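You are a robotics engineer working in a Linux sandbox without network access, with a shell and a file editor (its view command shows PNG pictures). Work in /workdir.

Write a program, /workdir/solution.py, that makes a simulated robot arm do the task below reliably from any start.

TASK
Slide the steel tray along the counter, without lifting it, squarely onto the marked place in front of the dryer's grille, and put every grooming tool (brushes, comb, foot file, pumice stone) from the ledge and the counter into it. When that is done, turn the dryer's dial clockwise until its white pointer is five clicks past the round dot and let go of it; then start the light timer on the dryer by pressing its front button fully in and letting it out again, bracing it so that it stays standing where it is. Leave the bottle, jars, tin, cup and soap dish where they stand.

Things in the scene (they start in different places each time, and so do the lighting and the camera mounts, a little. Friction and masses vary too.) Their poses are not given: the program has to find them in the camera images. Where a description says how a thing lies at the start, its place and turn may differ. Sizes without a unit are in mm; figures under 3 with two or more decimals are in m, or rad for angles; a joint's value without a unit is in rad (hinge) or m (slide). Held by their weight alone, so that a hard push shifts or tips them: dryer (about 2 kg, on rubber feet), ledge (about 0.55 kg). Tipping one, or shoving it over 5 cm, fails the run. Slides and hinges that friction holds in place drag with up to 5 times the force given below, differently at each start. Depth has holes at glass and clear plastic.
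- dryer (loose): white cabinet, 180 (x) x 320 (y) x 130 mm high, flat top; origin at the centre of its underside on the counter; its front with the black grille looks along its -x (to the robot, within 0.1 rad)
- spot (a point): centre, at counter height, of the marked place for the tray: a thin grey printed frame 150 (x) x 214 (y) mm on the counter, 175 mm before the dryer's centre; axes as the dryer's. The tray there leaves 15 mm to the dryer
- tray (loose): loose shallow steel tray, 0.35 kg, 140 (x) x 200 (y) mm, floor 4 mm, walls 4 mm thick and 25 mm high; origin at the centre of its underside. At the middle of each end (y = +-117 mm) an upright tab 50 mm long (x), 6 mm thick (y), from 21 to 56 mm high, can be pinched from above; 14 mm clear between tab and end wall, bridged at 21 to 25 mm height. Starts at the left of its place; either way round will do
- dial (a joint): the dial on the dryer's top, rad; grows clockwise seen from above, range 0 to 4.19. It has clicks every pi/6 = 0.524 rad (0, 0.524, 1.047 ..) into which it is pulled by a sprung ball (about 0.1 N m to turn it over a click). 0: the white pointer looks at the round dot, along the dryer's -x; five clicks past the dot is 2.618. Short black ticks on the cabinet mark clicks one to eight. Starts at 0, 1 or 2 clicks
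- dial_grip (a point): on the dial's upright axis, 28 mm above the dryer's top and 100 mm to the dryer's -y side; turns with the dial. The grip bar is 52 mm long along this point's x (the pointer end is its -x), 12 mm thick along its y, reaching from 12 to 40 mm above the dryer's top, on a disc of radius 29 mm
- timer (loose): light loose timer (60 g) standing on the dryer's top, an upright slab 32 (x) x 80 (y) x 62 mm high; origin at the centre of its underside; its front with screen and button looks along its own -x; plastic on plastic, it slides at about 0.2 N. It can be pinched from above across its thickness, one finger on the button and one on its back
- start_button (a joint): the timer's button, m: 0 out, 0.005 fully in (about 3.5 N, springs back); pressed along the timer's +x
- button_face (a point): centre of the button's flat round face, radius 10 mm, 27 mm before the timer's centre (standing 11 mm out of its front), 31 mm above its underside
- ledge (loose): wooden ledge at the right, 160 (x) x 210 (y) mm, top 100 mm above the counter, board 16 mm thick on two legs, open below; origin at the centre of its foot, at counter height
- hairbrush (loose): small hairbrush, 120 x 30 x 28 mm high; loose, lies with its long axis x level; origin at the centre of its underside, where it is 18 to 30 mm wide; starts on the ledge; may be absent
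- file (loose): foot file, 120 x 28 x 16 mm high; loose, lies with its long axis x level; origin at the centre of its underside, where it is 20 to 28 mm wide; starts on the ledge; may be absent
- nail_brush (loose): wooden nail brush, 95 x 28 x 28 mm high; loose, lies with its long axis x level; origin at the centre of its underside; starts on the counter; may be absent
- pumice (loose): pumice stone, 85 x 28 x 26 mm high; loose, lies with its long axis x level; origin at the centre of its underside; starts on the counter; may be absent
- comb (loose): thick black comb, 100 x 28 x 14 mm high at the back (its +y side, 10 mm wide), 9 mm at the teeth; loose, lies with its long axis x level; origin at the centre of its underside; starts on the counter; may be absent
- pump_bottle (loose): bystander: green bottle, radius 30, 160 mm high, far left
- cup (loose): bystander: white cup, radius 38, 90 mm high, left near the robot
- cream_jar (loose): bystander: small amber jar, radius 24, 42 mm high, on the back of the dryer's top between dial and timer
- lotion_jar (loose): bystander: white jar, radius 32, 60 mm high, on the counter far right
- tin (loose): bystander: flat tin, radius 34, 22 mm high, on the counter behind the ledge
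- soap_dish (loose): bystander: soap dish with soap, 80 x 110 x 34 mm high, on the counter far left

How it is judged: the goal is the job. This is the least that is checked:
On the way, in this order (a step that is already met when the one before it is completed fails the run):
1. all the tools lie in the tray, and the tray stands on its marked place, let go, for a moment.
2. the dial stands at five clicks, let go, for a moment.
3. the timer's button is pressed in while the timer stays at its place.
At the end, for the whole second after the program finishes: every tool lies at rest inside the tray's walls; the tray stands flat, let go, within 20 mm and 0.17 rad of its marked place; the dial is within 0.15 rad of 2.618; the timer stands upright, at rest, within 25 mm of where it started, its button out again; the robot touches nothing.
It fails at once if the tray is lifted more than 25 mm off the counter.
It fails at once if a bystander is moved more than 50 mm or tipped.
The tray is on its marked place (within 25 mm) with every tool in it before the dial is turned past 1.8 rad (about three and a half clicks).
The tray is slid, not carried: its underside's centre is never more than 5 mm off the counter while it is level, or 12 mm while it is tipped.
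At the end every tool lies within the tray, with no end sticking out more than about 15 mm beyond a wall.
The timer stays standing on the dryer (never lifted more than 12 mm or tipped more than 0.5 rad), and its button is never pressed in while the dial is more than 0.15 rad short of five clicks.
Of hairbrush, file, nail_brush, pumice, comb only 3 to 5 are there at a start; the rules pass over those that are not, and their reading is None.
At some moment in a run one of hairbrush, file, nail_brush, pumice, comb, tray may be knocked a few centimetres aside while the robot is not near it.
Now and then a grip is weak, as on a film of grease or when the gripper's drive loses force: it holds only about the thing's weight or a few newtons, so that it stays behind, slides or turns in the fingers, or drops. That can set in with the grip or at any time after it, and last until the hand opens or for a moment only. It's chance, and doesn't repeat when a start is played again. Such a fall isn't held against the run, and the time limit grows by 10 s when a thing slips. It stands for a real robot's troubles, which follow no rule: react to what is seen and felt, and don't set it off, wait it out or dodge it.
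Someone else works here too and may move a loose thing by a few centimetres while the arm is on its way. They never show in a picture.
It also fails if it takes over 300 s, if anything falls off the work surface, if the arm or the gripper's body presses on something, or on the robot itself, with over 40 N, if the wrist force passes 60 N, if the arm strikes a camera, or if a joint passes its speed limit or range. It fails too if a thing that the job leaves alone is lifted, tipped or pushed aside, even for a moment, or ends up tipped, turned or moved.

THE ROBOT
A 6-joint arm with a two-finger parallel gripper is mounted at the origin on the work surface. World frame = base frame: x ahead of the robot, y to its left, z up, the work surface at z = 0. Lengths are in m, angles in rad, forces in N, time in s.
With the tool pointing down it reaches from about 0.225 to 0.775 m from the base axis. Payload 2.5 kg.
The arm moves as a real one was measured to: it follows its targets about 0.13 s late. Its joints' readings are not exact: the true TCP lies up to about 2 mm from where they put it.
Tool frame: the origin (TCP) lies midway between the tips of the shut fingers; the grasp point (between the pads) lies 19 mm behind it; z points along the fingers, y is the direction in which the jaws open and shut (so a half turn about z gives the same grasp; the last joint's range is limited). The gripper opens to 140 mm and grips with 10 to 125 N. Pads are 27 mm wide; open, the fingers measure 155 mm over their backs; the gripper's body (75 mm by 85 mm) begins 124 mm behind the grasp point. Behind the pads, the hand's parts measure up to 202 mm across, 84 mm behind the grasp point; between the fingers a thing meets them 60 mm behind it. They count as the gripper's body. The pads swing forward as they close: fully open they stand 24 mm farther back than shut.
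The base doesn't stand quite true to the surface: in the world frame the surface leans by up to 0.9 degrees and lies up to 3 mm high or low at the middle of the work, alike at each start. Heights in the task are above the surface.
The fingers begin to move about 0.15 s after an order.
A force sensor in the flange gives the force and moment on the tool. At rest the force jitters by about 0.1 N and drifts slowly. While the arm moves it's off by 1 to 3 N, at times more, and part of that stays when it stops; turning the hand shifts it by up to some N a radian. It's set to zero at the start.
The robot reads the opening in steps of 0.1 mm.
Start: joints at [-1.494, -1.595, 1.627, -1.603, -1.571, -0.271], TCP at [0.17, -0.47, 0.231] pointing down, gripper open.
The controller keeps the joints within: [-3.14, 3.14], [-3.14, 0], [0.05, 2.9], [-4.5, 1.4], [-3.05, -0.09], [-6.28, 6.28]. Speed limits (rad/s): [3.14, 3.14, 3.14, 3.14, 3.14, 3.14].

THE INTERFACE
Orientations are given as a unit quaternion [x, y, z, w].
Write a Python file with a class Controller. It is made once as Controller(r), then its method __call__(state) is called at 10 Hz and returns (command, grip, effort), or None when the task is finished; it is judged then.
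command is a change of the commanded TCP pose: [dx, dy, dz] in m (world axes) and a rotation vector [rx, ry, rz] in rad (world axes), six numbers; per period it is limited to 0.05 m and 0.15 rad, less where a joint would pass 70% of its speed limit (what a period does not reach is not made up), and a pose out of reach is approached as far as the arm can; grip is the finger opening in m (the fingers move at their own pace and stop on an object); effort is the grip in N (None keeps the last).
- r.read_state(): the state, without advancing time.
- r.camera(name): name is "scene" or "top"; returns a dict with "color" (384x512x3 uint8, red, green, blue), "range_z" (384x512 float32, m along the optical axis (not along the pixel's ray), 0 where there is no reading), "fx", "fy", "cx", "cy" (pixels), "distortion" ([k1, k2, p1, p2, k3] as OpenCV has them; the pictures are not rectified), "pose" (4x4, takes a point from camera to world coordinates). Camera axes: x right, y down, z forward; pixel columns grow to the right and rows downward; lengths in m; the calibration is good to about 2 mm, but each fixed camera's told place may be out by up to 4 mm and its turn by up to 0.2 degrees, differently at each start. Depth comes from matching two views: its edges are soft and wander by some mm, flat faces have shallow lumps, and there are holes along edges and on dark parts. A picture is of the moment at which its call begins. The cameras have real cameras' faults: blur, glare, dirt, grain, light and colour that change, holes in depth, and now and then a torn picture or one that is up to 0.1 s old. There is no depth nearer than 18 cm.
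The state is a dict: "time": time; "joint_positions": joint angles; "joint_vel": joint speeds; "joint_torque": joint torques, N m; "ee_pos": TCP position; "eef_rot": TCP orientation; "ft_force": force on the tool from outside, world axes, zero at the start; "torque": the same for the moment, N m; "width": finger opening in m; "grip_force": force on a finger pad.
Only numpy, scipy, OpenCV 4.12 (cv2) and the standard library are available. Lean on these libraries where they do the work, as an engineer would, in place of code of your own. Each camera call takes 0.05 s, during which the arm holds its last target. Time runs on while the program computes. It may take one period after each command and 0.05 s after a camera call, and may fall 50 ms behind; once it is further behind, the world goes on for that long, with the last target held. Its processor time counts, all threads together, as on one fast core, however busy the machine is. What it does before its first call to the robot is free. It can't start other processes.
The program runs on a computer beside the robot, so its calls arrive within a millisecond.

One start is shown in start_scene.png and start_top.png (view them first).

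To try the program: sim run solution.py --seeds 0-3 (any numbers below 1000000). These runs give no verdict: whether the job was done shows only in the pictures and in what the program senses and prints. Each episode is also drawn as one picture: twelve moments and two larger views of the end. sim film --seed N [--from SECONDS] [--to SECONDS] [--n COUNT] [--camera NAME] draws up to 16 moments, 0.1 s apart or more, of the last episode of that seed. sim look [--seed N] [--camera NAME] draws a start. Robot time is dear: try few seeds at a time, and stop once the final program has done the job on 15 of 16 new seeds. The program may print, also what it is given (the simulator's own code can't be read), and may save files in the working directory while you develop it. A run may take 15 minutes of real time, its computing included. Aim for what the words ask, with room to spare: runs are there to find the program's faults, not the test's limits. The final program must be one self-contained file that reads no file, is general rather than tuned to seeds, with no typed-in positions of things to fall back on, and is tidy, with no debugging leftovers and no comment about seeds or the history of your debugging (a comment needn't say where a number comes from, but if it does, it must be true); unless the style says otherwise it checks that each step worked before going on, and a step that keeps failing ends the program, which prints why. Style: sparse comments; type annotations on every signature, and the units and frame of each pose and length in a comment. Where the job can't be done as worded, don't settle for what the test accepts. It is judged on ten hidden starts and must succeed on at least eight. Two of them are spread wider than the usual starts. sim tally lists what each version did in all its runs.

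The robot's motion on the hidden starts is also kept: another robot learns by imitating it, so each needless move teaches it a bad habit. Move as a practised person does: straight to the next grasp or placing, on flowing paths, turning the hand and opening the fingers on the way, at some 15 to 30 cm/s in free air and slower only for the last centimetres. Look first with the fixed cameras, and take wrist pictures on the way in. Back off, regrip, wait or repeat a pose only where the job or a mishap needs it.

View /workdir/start_scene.png

View /workdir/start_top.png

```bash
cd /workdir; ls -la; sim --help; sim run --help; sim film --help; sim look --help; nproc; python3 -V; python3 -c "import matplotlib; print(matplotlib.__version__)"
```

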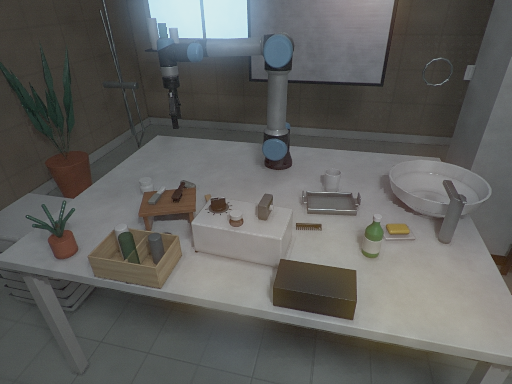

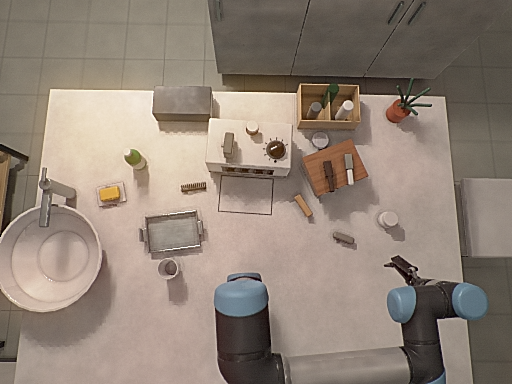

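```text
total 540
drwxr-xr-x  3 agent agent   4096 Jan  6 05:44 .
drwxr-xr-x 23 root  root    4096 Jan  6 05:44 ..
drwxr-xr-x  2 agent agent   4096 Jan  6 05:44 pics
-rw-r--r--  1 agent agent 260782 Jan  1  1970 start_scene.png
-rw-r--r--  1 agent agent 274947 Jan  1  1970 start_top.png
usage: sim [-h] {run,look,film,tally} ...

positional arguments:
  {run,look,film,tally}

options:
  -h, --help            show this help message and exit
usage: sim run [-h] [--seeds SEEDS] [--film] program

positional arguments:
  program

options:
  -h, --help     show this help message and exit
  --seeds SEEDS
  --film
usage: sim film [-h] [--seed SEED] [--from START] [--to STOP] [--n N]
                [--camera CAMERA]

options:
  -h, --help       show this help message and exit
  --seed SEED
  --from START
  --to STOP
  --n N
  --camera CAMERA
usage: sim look [-h] [--seed SEED] [--camera CAMERA]

options:
  -h, --help       show this help message and exit
  --seed SEED
  --camera CAMERA
4
Python 3.13.15
Traceback (most recent call last):
  File "<string>", line 1, in <module>
    import matplotlib; print(matplotlib.__version__)
    ^^^^^^^^^^^^^^^^^
ModuleNotFoundError: No module named 'matplotlib'
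```

```bash
cd /workdir; mkdir -p data; cat > grab.py <<'E'
import numpy as np, pickle, os, time
class Controller:
    def __init__(s, r): s.r=r
    def __call__(s, st):
        fr={n:[s.r.camera(n) for _ in range(4)] for n in ("top","scene")}
        fr['state']=st
        fn='data/g%d.pkl'%time.time_ns()
        pickle.dump(fr,open(fn,'wb')); print(fn)
        for n in ("top","scene"):
            c=fr[n][0]; print(n,{k:v for k,v in c.items() if k not in('color','range_z')})
        print(st)
        return None
E
time sim run grab.py --seeds 0-1; ls data pics; sim tally
```

```text
seed 0: ran (1.7 s)
  peaks (forces smoothed over 0.04 s; joint_speed as a share of its limit): {'wrist_N': 0.01, 'joint_speed': 0.0}
  printed:
    data/g1799214317504977476.pkl
    top {'fx': 347.288, 'fy': 346.856, 'cx': 252.36399999999998, 'cy': 193.084, 'distortion': array([-0.05518,  0.06231, -0.00017,  0.00153, -0.02112]), 'pose': array([[ 0.01227724, -0.98182426,  0.18939481,  0.22282378],
           [-0.99984592, -0.01443061, -0.00999483,  0.01088517],
           [ 0.01254625, -0.18924292, -0.98185015,  1.35568167],
           [ 0.        ,  0.        ,  0.        ,  1.        ]])}
    scene {'fx': 330.5333333333333, 'fy': 330.5333333333333, 'cx': 255.5, 'cy': 191.5, 'distortion': array([-0.,  0.,  0.,  0.,  0.]), 'pose': array([[-0.24421969,  0.49597585, -0.83328548,  1.56037834],
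           [ 0.96970263,  0.11977363, -0.212911  ,  0.27637165],
           [-0.00579309, -0.86003618, -0.51020017,  0.78377672],
           [ 0.        ,  0.        ,  0.        ,  1.        ]])}
    {'time': 0.0, 'joint_positions': array([-1.494312, -1.5945  ,  1.627212, -1.6035  , -1.5708  , -0.27132 ]), 'joint_vel': array([ 3.53213570e-04, -5.60805989e-04, -1.14173372e-03, -2.92748950e-04,
           -1.04440229e-03, -7.78520573e-07]), 'joint_torque': array([ 1.10205076e-01, -2.31069165e+01, -2.36639761e+01, -2.63435073e+00,
           -1.44889263e-02,  1.06269341e-02]), 'ee_pos': array([ 0.17041467, -0.4700672 ,  0.23119296]), 'eef_rot': array([ 8.18790091e-01, -5.74093012e-01, -4.06249734e-06, -2.05014697e-06]), 'ft_force': array([0., 0., 0.]), 'torque': array([-3.89479293e-05, -5.48009808e-04,  3.31496832e-04]), 'grip_force': 0.0, 'width': 0.14006}
seed 1: ran (1.7 s)
  peaks (forces smoothed over 0.04 s; joint_speed as a share of its limit): {'wrist_N': 0.01, 'joint_speed': 0.0}
  printed:
    data/g1799214317304812860.pkl
    top {'fx': 347.288, 'fy': 346.856, 'cx': 252.36399999999998, 'cy': 193.084, 'distortion': array([-0.05518,  0.06231, -0.00017,  0.00153, -0.02112]), 'pose': array([[ 0.01385086, -0.98081039,  0.19447143,  0.22474807],
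           [-0.99920919, -0.02082654, -0.03387121,  0.03061719],
           [ 0.0372714 , -0.19384849, -0.98032321,  1.33894238],
           [ 0.        ,  0.        ,  0.        ,  1.        ]])}
    scene {'fx': 330.5333333333333, 'fy': 330.5333333333333, 'cx': 255.5, 'cy': 191.5, 'distortion': array([-0.,  0.,  0.,  0.,  0.]), 'pose': array([[-0.25678077,  0.51646042, -0.81690408,  1.54365193],
           [ 0.96598549,  0.11039728, -0.23384712,  0.29656044],
           [-0.03058879, -0.84916493, -0.52724117,  0.78580927],
           [ 0.        ,  0.        ,  0.        ,  1.        ]])}
    {'time': 0.0, 'joint_positions': array([-1.4943  , -1.5945  ,  1.6272  , -1.603512, -1.5708  , -0.271296]), 'joint_vel': array([-5.15349470e-04,  5.14703790e-05, -9.56484202e-04,  1.77718511e-04,
            1.37253753e-03,  1.09514857e-03]), 'joint_torque': array([ 1.15967367e-01, -2.31417611e+01, -2.36508245e+01, -2.63040454e+00,
            1.48744247e-02,  2.47429704e-02]), 'ee_pos': array([ 0.17042096, -0.47007353,  0.23120006]), 'eef_rot': array([ 8.18786647e-01, -5.74097925e-01,  3.55737126e-06,  7.22014946e-06]), 'ft_force': array([0., 0., 0.]), 'torque': array([0.00635175, 0.00423425, 0.00239341]), 'grip_force': 0.0, 'width': 0.14006}
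2 run
data:
g1799214317304812860.pkl
g1799214317504977476.pkl

pics:
version 1, grab.py: 2 runs, on seeds 0-1; peak wrist force 0 N, highest fall 0 mm, largest shift of a thing to be left alone 0 mm
The program as it stands hasn't run.

real	0m8.266s
user	0m0.031s
sys	0m0.005s
```

```bash
cd /workdir; mv data/g1799214317504977476.pkl data/s0.pkl; mv data/g1799214317304812860.pkl data/s1.pkl
cat > grab.py <<'E'
import numpy as np, pickle, os, time
class Controller:
    def __init__(s, r): s.r=r
    def __call__(s, st):
        fr={n:[] for n in ("top","scene")}
        for _ in range(4):
            for n in fr: fr[n].append(s.r.camera(n))
        fr['state']=st
        fn='data/g%s.pkl'%os.urandom(4).hex()
        pickle.dump(fr,open(fn,'wb')); print(fn)
        return None
E
sim run grab.py --seeds 2-23 > log.txt; awk '/^seed/{s=$2; sub(":","",s)} /data\//{print "mv "$1" data/s"s".pkl"}' log.txt | sh; ls data
cat > v0.py <<'E'
import pickle,numpy as np,cv2
ims=[];
for s in range(12):
    d=pickle.load(open(f'data/s{s}.pkl','rb'))
    ims.append(cv2.resize(d['top'][0]['color'][70:310,80:440,::-1],None,fx=1.5,fy=1.5,interpolation=cv2.INTER_CUBIC))
cv2.imwrite('a.png',np.vstack([np.hstack(ims[i*3:i*3+3]) for i in range(4)]))
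d=pickle.load(open(f'data/s0.pkl','rb'))
o=[]
for n in ('top','scene'):
    c=d[n][0]; z=c['range_z']; 
    v,u=np.mgrid[:384,:512]; K=np.array([[c['fx'],0,c['cx']],[0,c['fy'],c['cy']],[0,0,1]])
    xy=cv2.undistortPoints(np.stack([u,v],-1).reshape(-1,1,2).astype(np.float32),K,c['distortion']).reshape(384,512,2)
    P=np.dstack([xy*z[...,None],z])@c['pose'][:3,:3].T+c['pose'][:3,3]
    h=cv2.applyColorMap(np.clip((P[...,2]+.02)/.2*255,0,255).astype(np.uint8),cv2.COLORMAP_TURBO); h[z==0]=0
    sl=(slice(70,310),slice(80,440)) if n=='top' else (slice(110,350),slice(80,440))
    o.append(np.hstack([cv2.resize(x[sl],None,fx=2.5,fy=2.5,interpolation=cv2.INTER_NEAREST) for x in (c['color'][...,::-1],h)]))
cv2.imwrite('b.png',np.vstack(o))
E
python3 v0.py
```

View /workdir/a.png

View /workdir/b.png

```text
s0.pkl
s1.pkl
s10.pkl
s11.pkl
s12.pkl
s13.pkl
s14.pkl
s15.pkl
s16.pkl
s17.pkl
s18.pkl
s19.pkl
s2.pkl
s20.pkl
s21.pkl
s22.pkl
s23.pkl
s3.pkl
s4.pkl
s5.pkl
s6.pkl
s7.pkl
s8.pkl
s9.pkl
```

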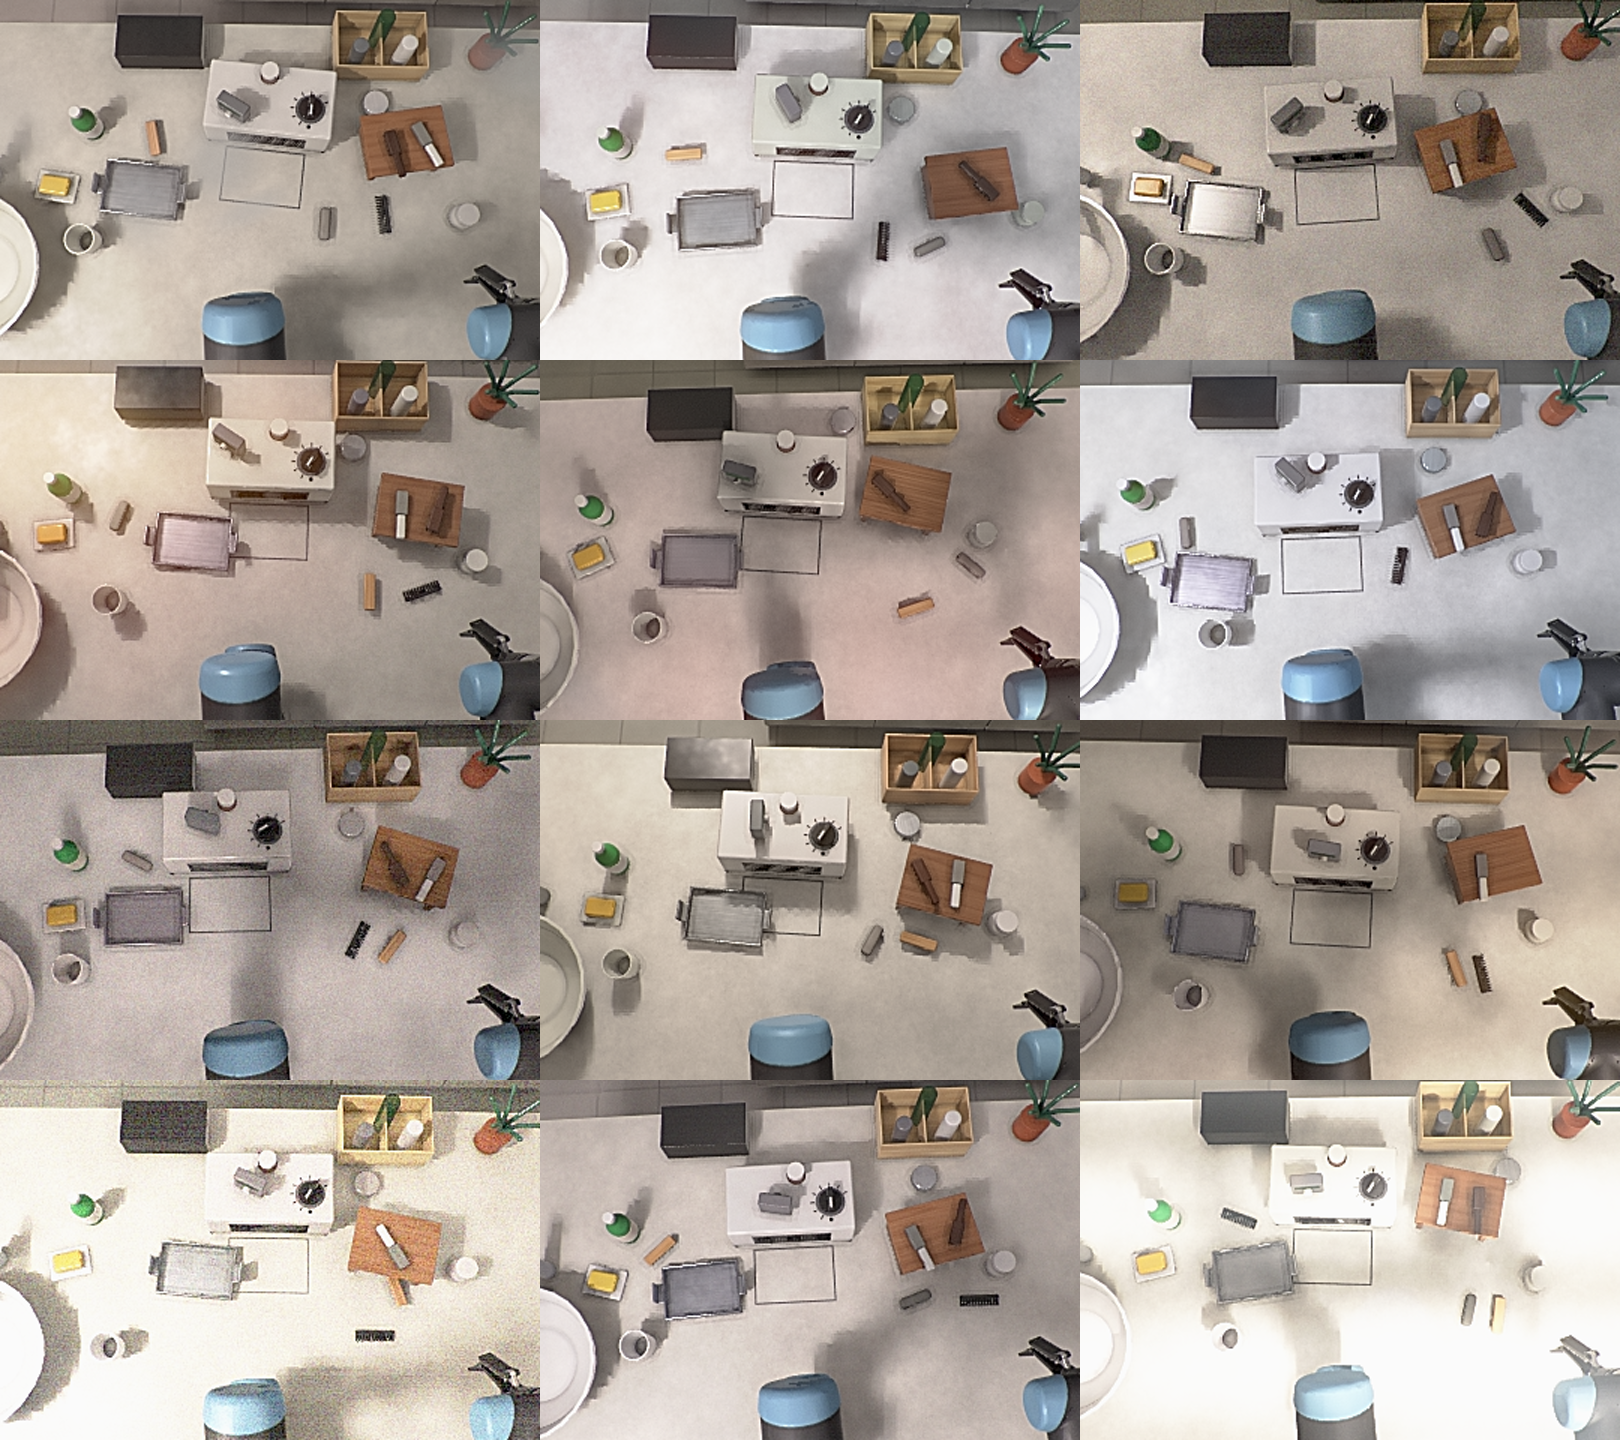

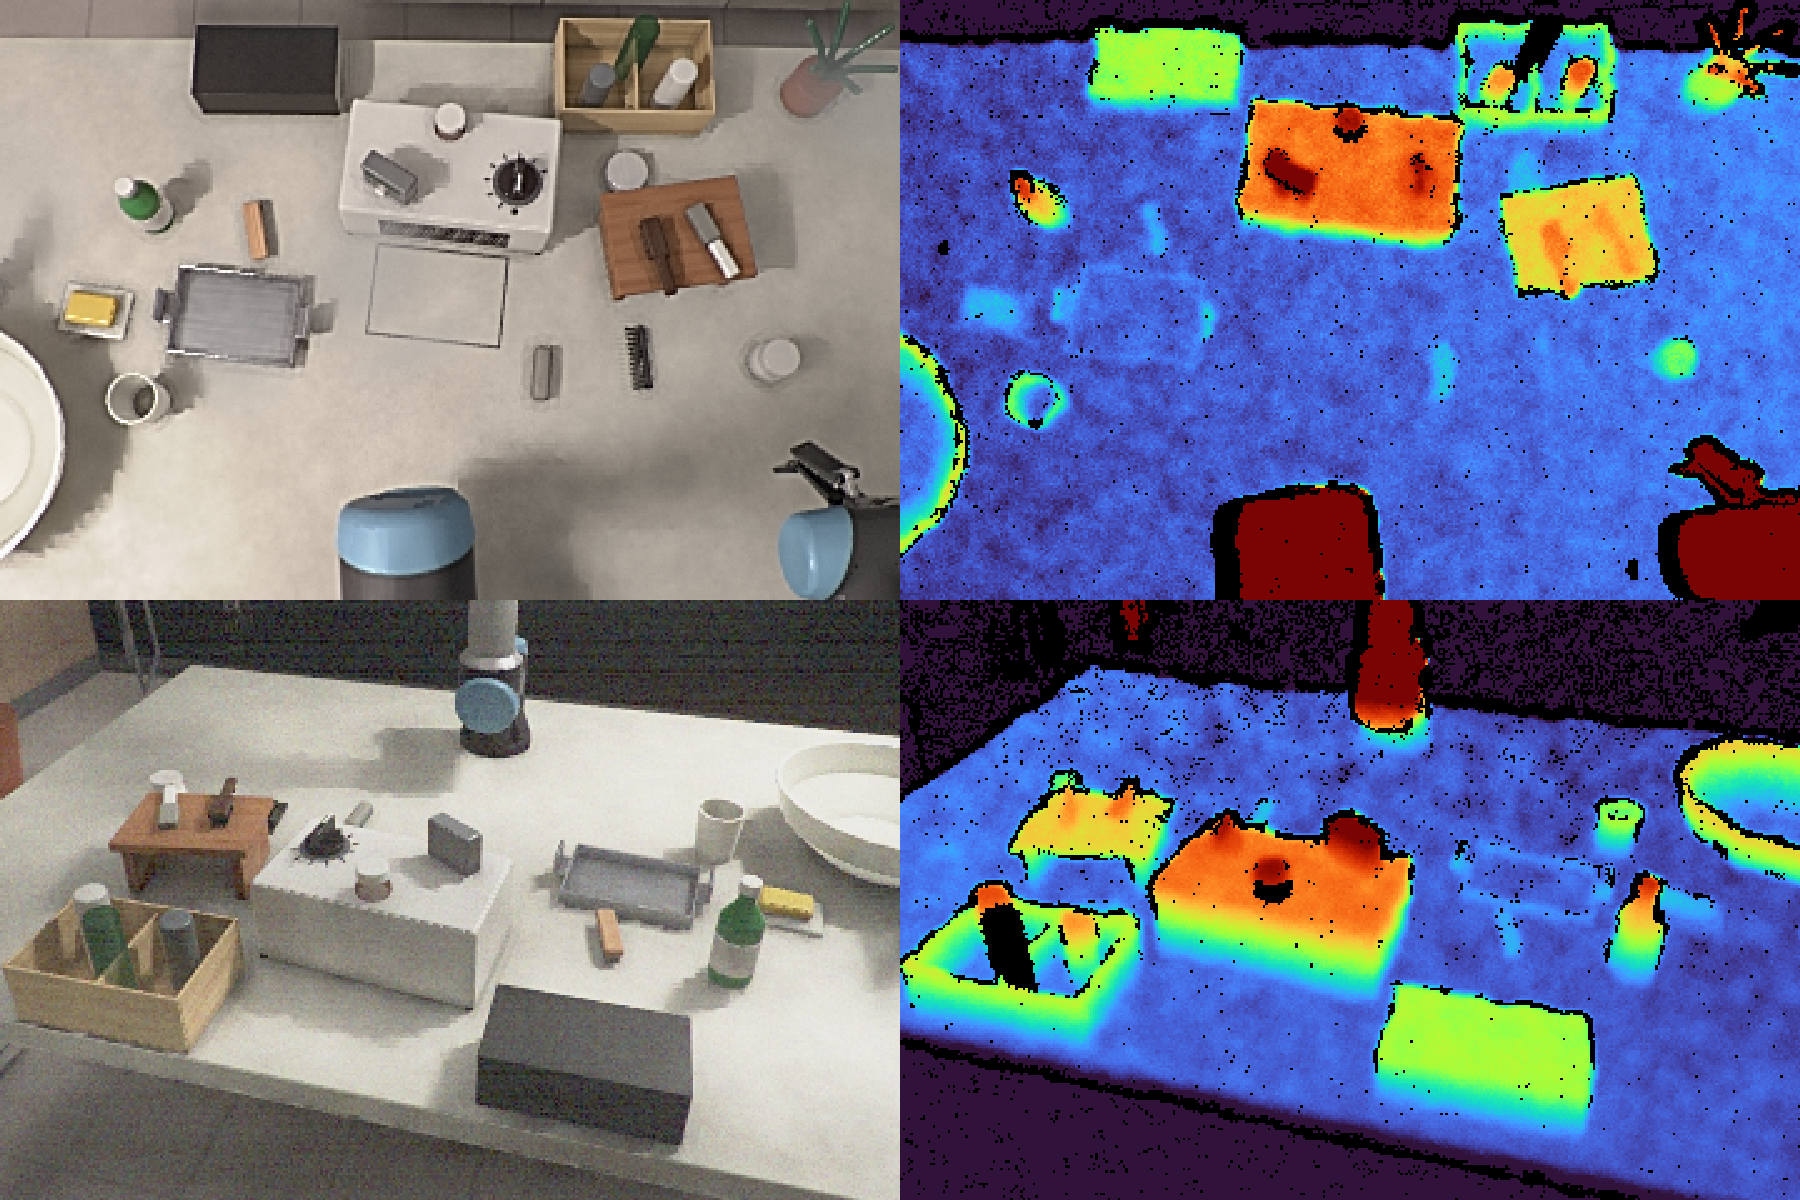

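```bash
cd /workdir; cat > lib.py <<'E'
import pickle,numpy as np,cv2
def load(s): return pickle.load(open(f'data/s{s}.pkl','rb'))
def KK(c): return np.array([[c['fx'],0,c['cx']],[0,c['fy'],c['cy']],[0,0,1]])
def cloud(c,z=None):
    z=c['range_z'] if z is None else z
    v,u=np.mgrid[:384,:512]
    xy=cv2.undistortPoints(np.stack([u,v],-1).reshape(-1,1,2).astype(np.float32),KK(c),c['distortion']).reshape(384,512,2)
    return np.dstack([xy*z[...,None],z])@c['pose'][:3,:3].T+c['pose'][:3,3]
def meanz(fs):
    Z=np.stack([f['range_z'] for f in fs]); n=(Z>0).sum(0); return Z.sum(0)/np.maximum(n,1)
def grid(ims,n):
    ims=list(ims)
    while len(ims)%n: ims.append(np.zeros_like(ims[0]))
    return np.vstack([np.hstack(ims[i:i+n]) for i in range(0,len(ims),n)])
E
cat > v0.py <<'E'
from lib import *
ims=[]
for s in range(12,24):
    d=load(s)
    ims.append(cv2.resize(d['top'][0]['color'][70:310,80:440,::-1],None,fx=1.5,fy=1.5,interpolation=cv2.INTER_CUBIC))
cv2.imwrite('a.png',grid(ims,3))
for s in range(24):
    d=load(s); o=[]
    for n in('top','scene'):
        c=d[n][0]; z=meanz(d[n]);P=cloud(c,z); m=(z>0)&(P[...,0]>.15)&(P[...,0]<.8)&(abs(P[...,1])<.55)&(abs(P[...,2])<.03)
        p=P[m];A=np.c_[p[:,0]-.45,p[:,1],np.ones(len(p))];k=np.ones(len(p),bool)
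        for _ in range(5):
            w=np.linalg.lstsq(A[k],p[k,2],rcond=None)[0]; r=p[:,2]-A@w; k=abs(r)<2.5*r[k].std()
        dd=(d[n][0]['range_z']-d[n][1]['range_z'])[m]; dd=dd[abs(dd)<.03]
        dc=(d[n][0]['color'].astype(float)-d[n][1]['color'])[m]
        o+=[np.round(w*1000,1),round(r[k].std()*1000,1),round(dd.std()*707,1),round(dc.std()*.707,1),round(dc.mean(),1)]
    print(s,*o)
d=load(0); o=[]
for z in [f['range_z'] for f in d['top'][:3]]+[meanz(d['top'])]:
    P=cloud(d['top'][0],z); h=cv2.applyColorMap(np.clip((P[...,2]+.02)/.06*255,0,255).astype(np.uint8),cv2.COLORMAP_TURBO); h[z==0]=0
    o.append(cv2.resize(h[90:270,90:410],None,fx=2.5,fy=2.5,interpolation=0))
cv2.imwrite('b.png',grid(o,2))
E
python3 v0.py
```

View /workdir/a.png

View /workdir/b.png

```text
0 [  5.  -11.8   2.8] 2.8 3.8 1.2 -1.8 [ 6.8 -8.5  2.3] 3.1 4.8 9.6 -2.3
1 [ 5.5 -7.1  2.5] 2.9 3.8 1.0 0.0 [  6.8 -11.1  -7.1] 2.9 4.8 3.1 0.5
2 [  6.1 -10.2  -2.3] 2.8 3.9 5.8 -0.8 [ 2.2 -8.9  1.8] 3.0 4.8 1.7 0.3
3 [  5.7 -14.5  10. ] 2.8 3.9 1.9 0.2 [  5.6 -13.3   2.7] 2.7 4.6 2.0 -0.0
4 [  6.3 -10.4   4. ] 2.8 3.9 4.2 -2.8 [  1.4 -12.7   6.5] 2.9 4.7 4.3 0.2
5 [  5.5 -10.4   0.8] 2.9 3.9 1.8 -9.3 [  2.6 -12.5   4.7] 2.9 4.8 5.1 -0.0
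6 [  8.2 -12.3  -1.8] 2.8 3.8 7.4 0.7 [  6.5 -10.2   6.3] 3.0 4.9 2.5 0.0
7 [  8.8 -11.8  -4.9] 2.8 3.9 1.7 8.3 [  3.3 -10.1   6.7] 2.7 4.5 0.9 -0.0
8 [  5.8 -12.4  -5.8] 2.8 4.1 5.2 2.1 [  6.7 -14.    1.1] 3.1 4.7 0.6 0.0
9 [  6.9 -12.3  -2.4] 2.8 3.9 7.4 -1.0 [ 6.9 -9.7  0.2] 2.8 4.5 1.2 0.0
10 [ 1.9 -7.9 10.1] 2.9 3.8 2.0 0.1 [ 5.5 -9.2 -4.4] 3.0 4.7 1.0 0.2
11 [  3.3 -10.5   3.3] 3.0 4.0 11.5 2.4 [  4.6 -12.3  -0.8] 3.2 4.8 0.8 0.0
12 [ 7.1 -9.  -0.9] 2.7 3.9 2.2 -6.0 [  9.1 -12.6  -4.1] 2.9 4.8 1.0 -0.0
13 [ 9.7 -9.4  5.7] 2.6 3.8 5.8 0.1 [  7.4 -15.1   2.8] 2.8 4.4 1.0 -0.1
14 [  6.8 -11.4   2.3] 2.7 3.8 13.1 5.3 [ 7.  -9.4 -2. ] 3.2 4.8 12.5 0.6
15 [  5.3 -10.3  -0.6] 2.8 4.0 1.7 -3.8 [ 4.8 -9.  -1.5] 3.2 4.8 1.7 0.2
16 [  5.9 -13.9  -1.6] 2.8 3.9 6.1 0.0 [ 4.5 -9.2 -5. ] 2.6 4.5 1.3 0.1
17 [  4.5 -10.6  -4.5] 2.9 4.0 3.6 -1.1 [  8.3 -13.1  -0.1] 2.8 4.7 1.4 -0.1
18 [  6.8 -10.7  -0.1] 2.8 3.9 1.4 -1.2 [ 8.9 -9.7 -6.3] 2.9 5.1 5.4 -0.1
19 [ 6.3 -9.5 -2.8] 2.9 4.0 1.2 -0.0 [  2.7 -11.4   1.8] 3.1 4.7 1.5 0.1
20 [  4.7 -14.    4.3] 2.9 4.1 16.7 13.0 [  5.7 -12.5  -0.4] 2.9 4.6 0.8 0.0
21 [ 9.6 -8.   1.1] 3.0 4.1 1.5 0.5 [ 5.3 -7.9 -0.5] 2.9 4.9 0.8 0.0
22 [ 7.1 -9.8 -2.6] 2.6 3.9 13.2 7.1 [  4.7 -11.6  -2.6] 3.6 4.9 0.6 -0.0
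23 [ 6.7 -9.   3.5] 2.9 3.8 1.4 -4.3 [ 6.7 -8.3 -3.2] 2.9 4.6 1.3 0.2
```

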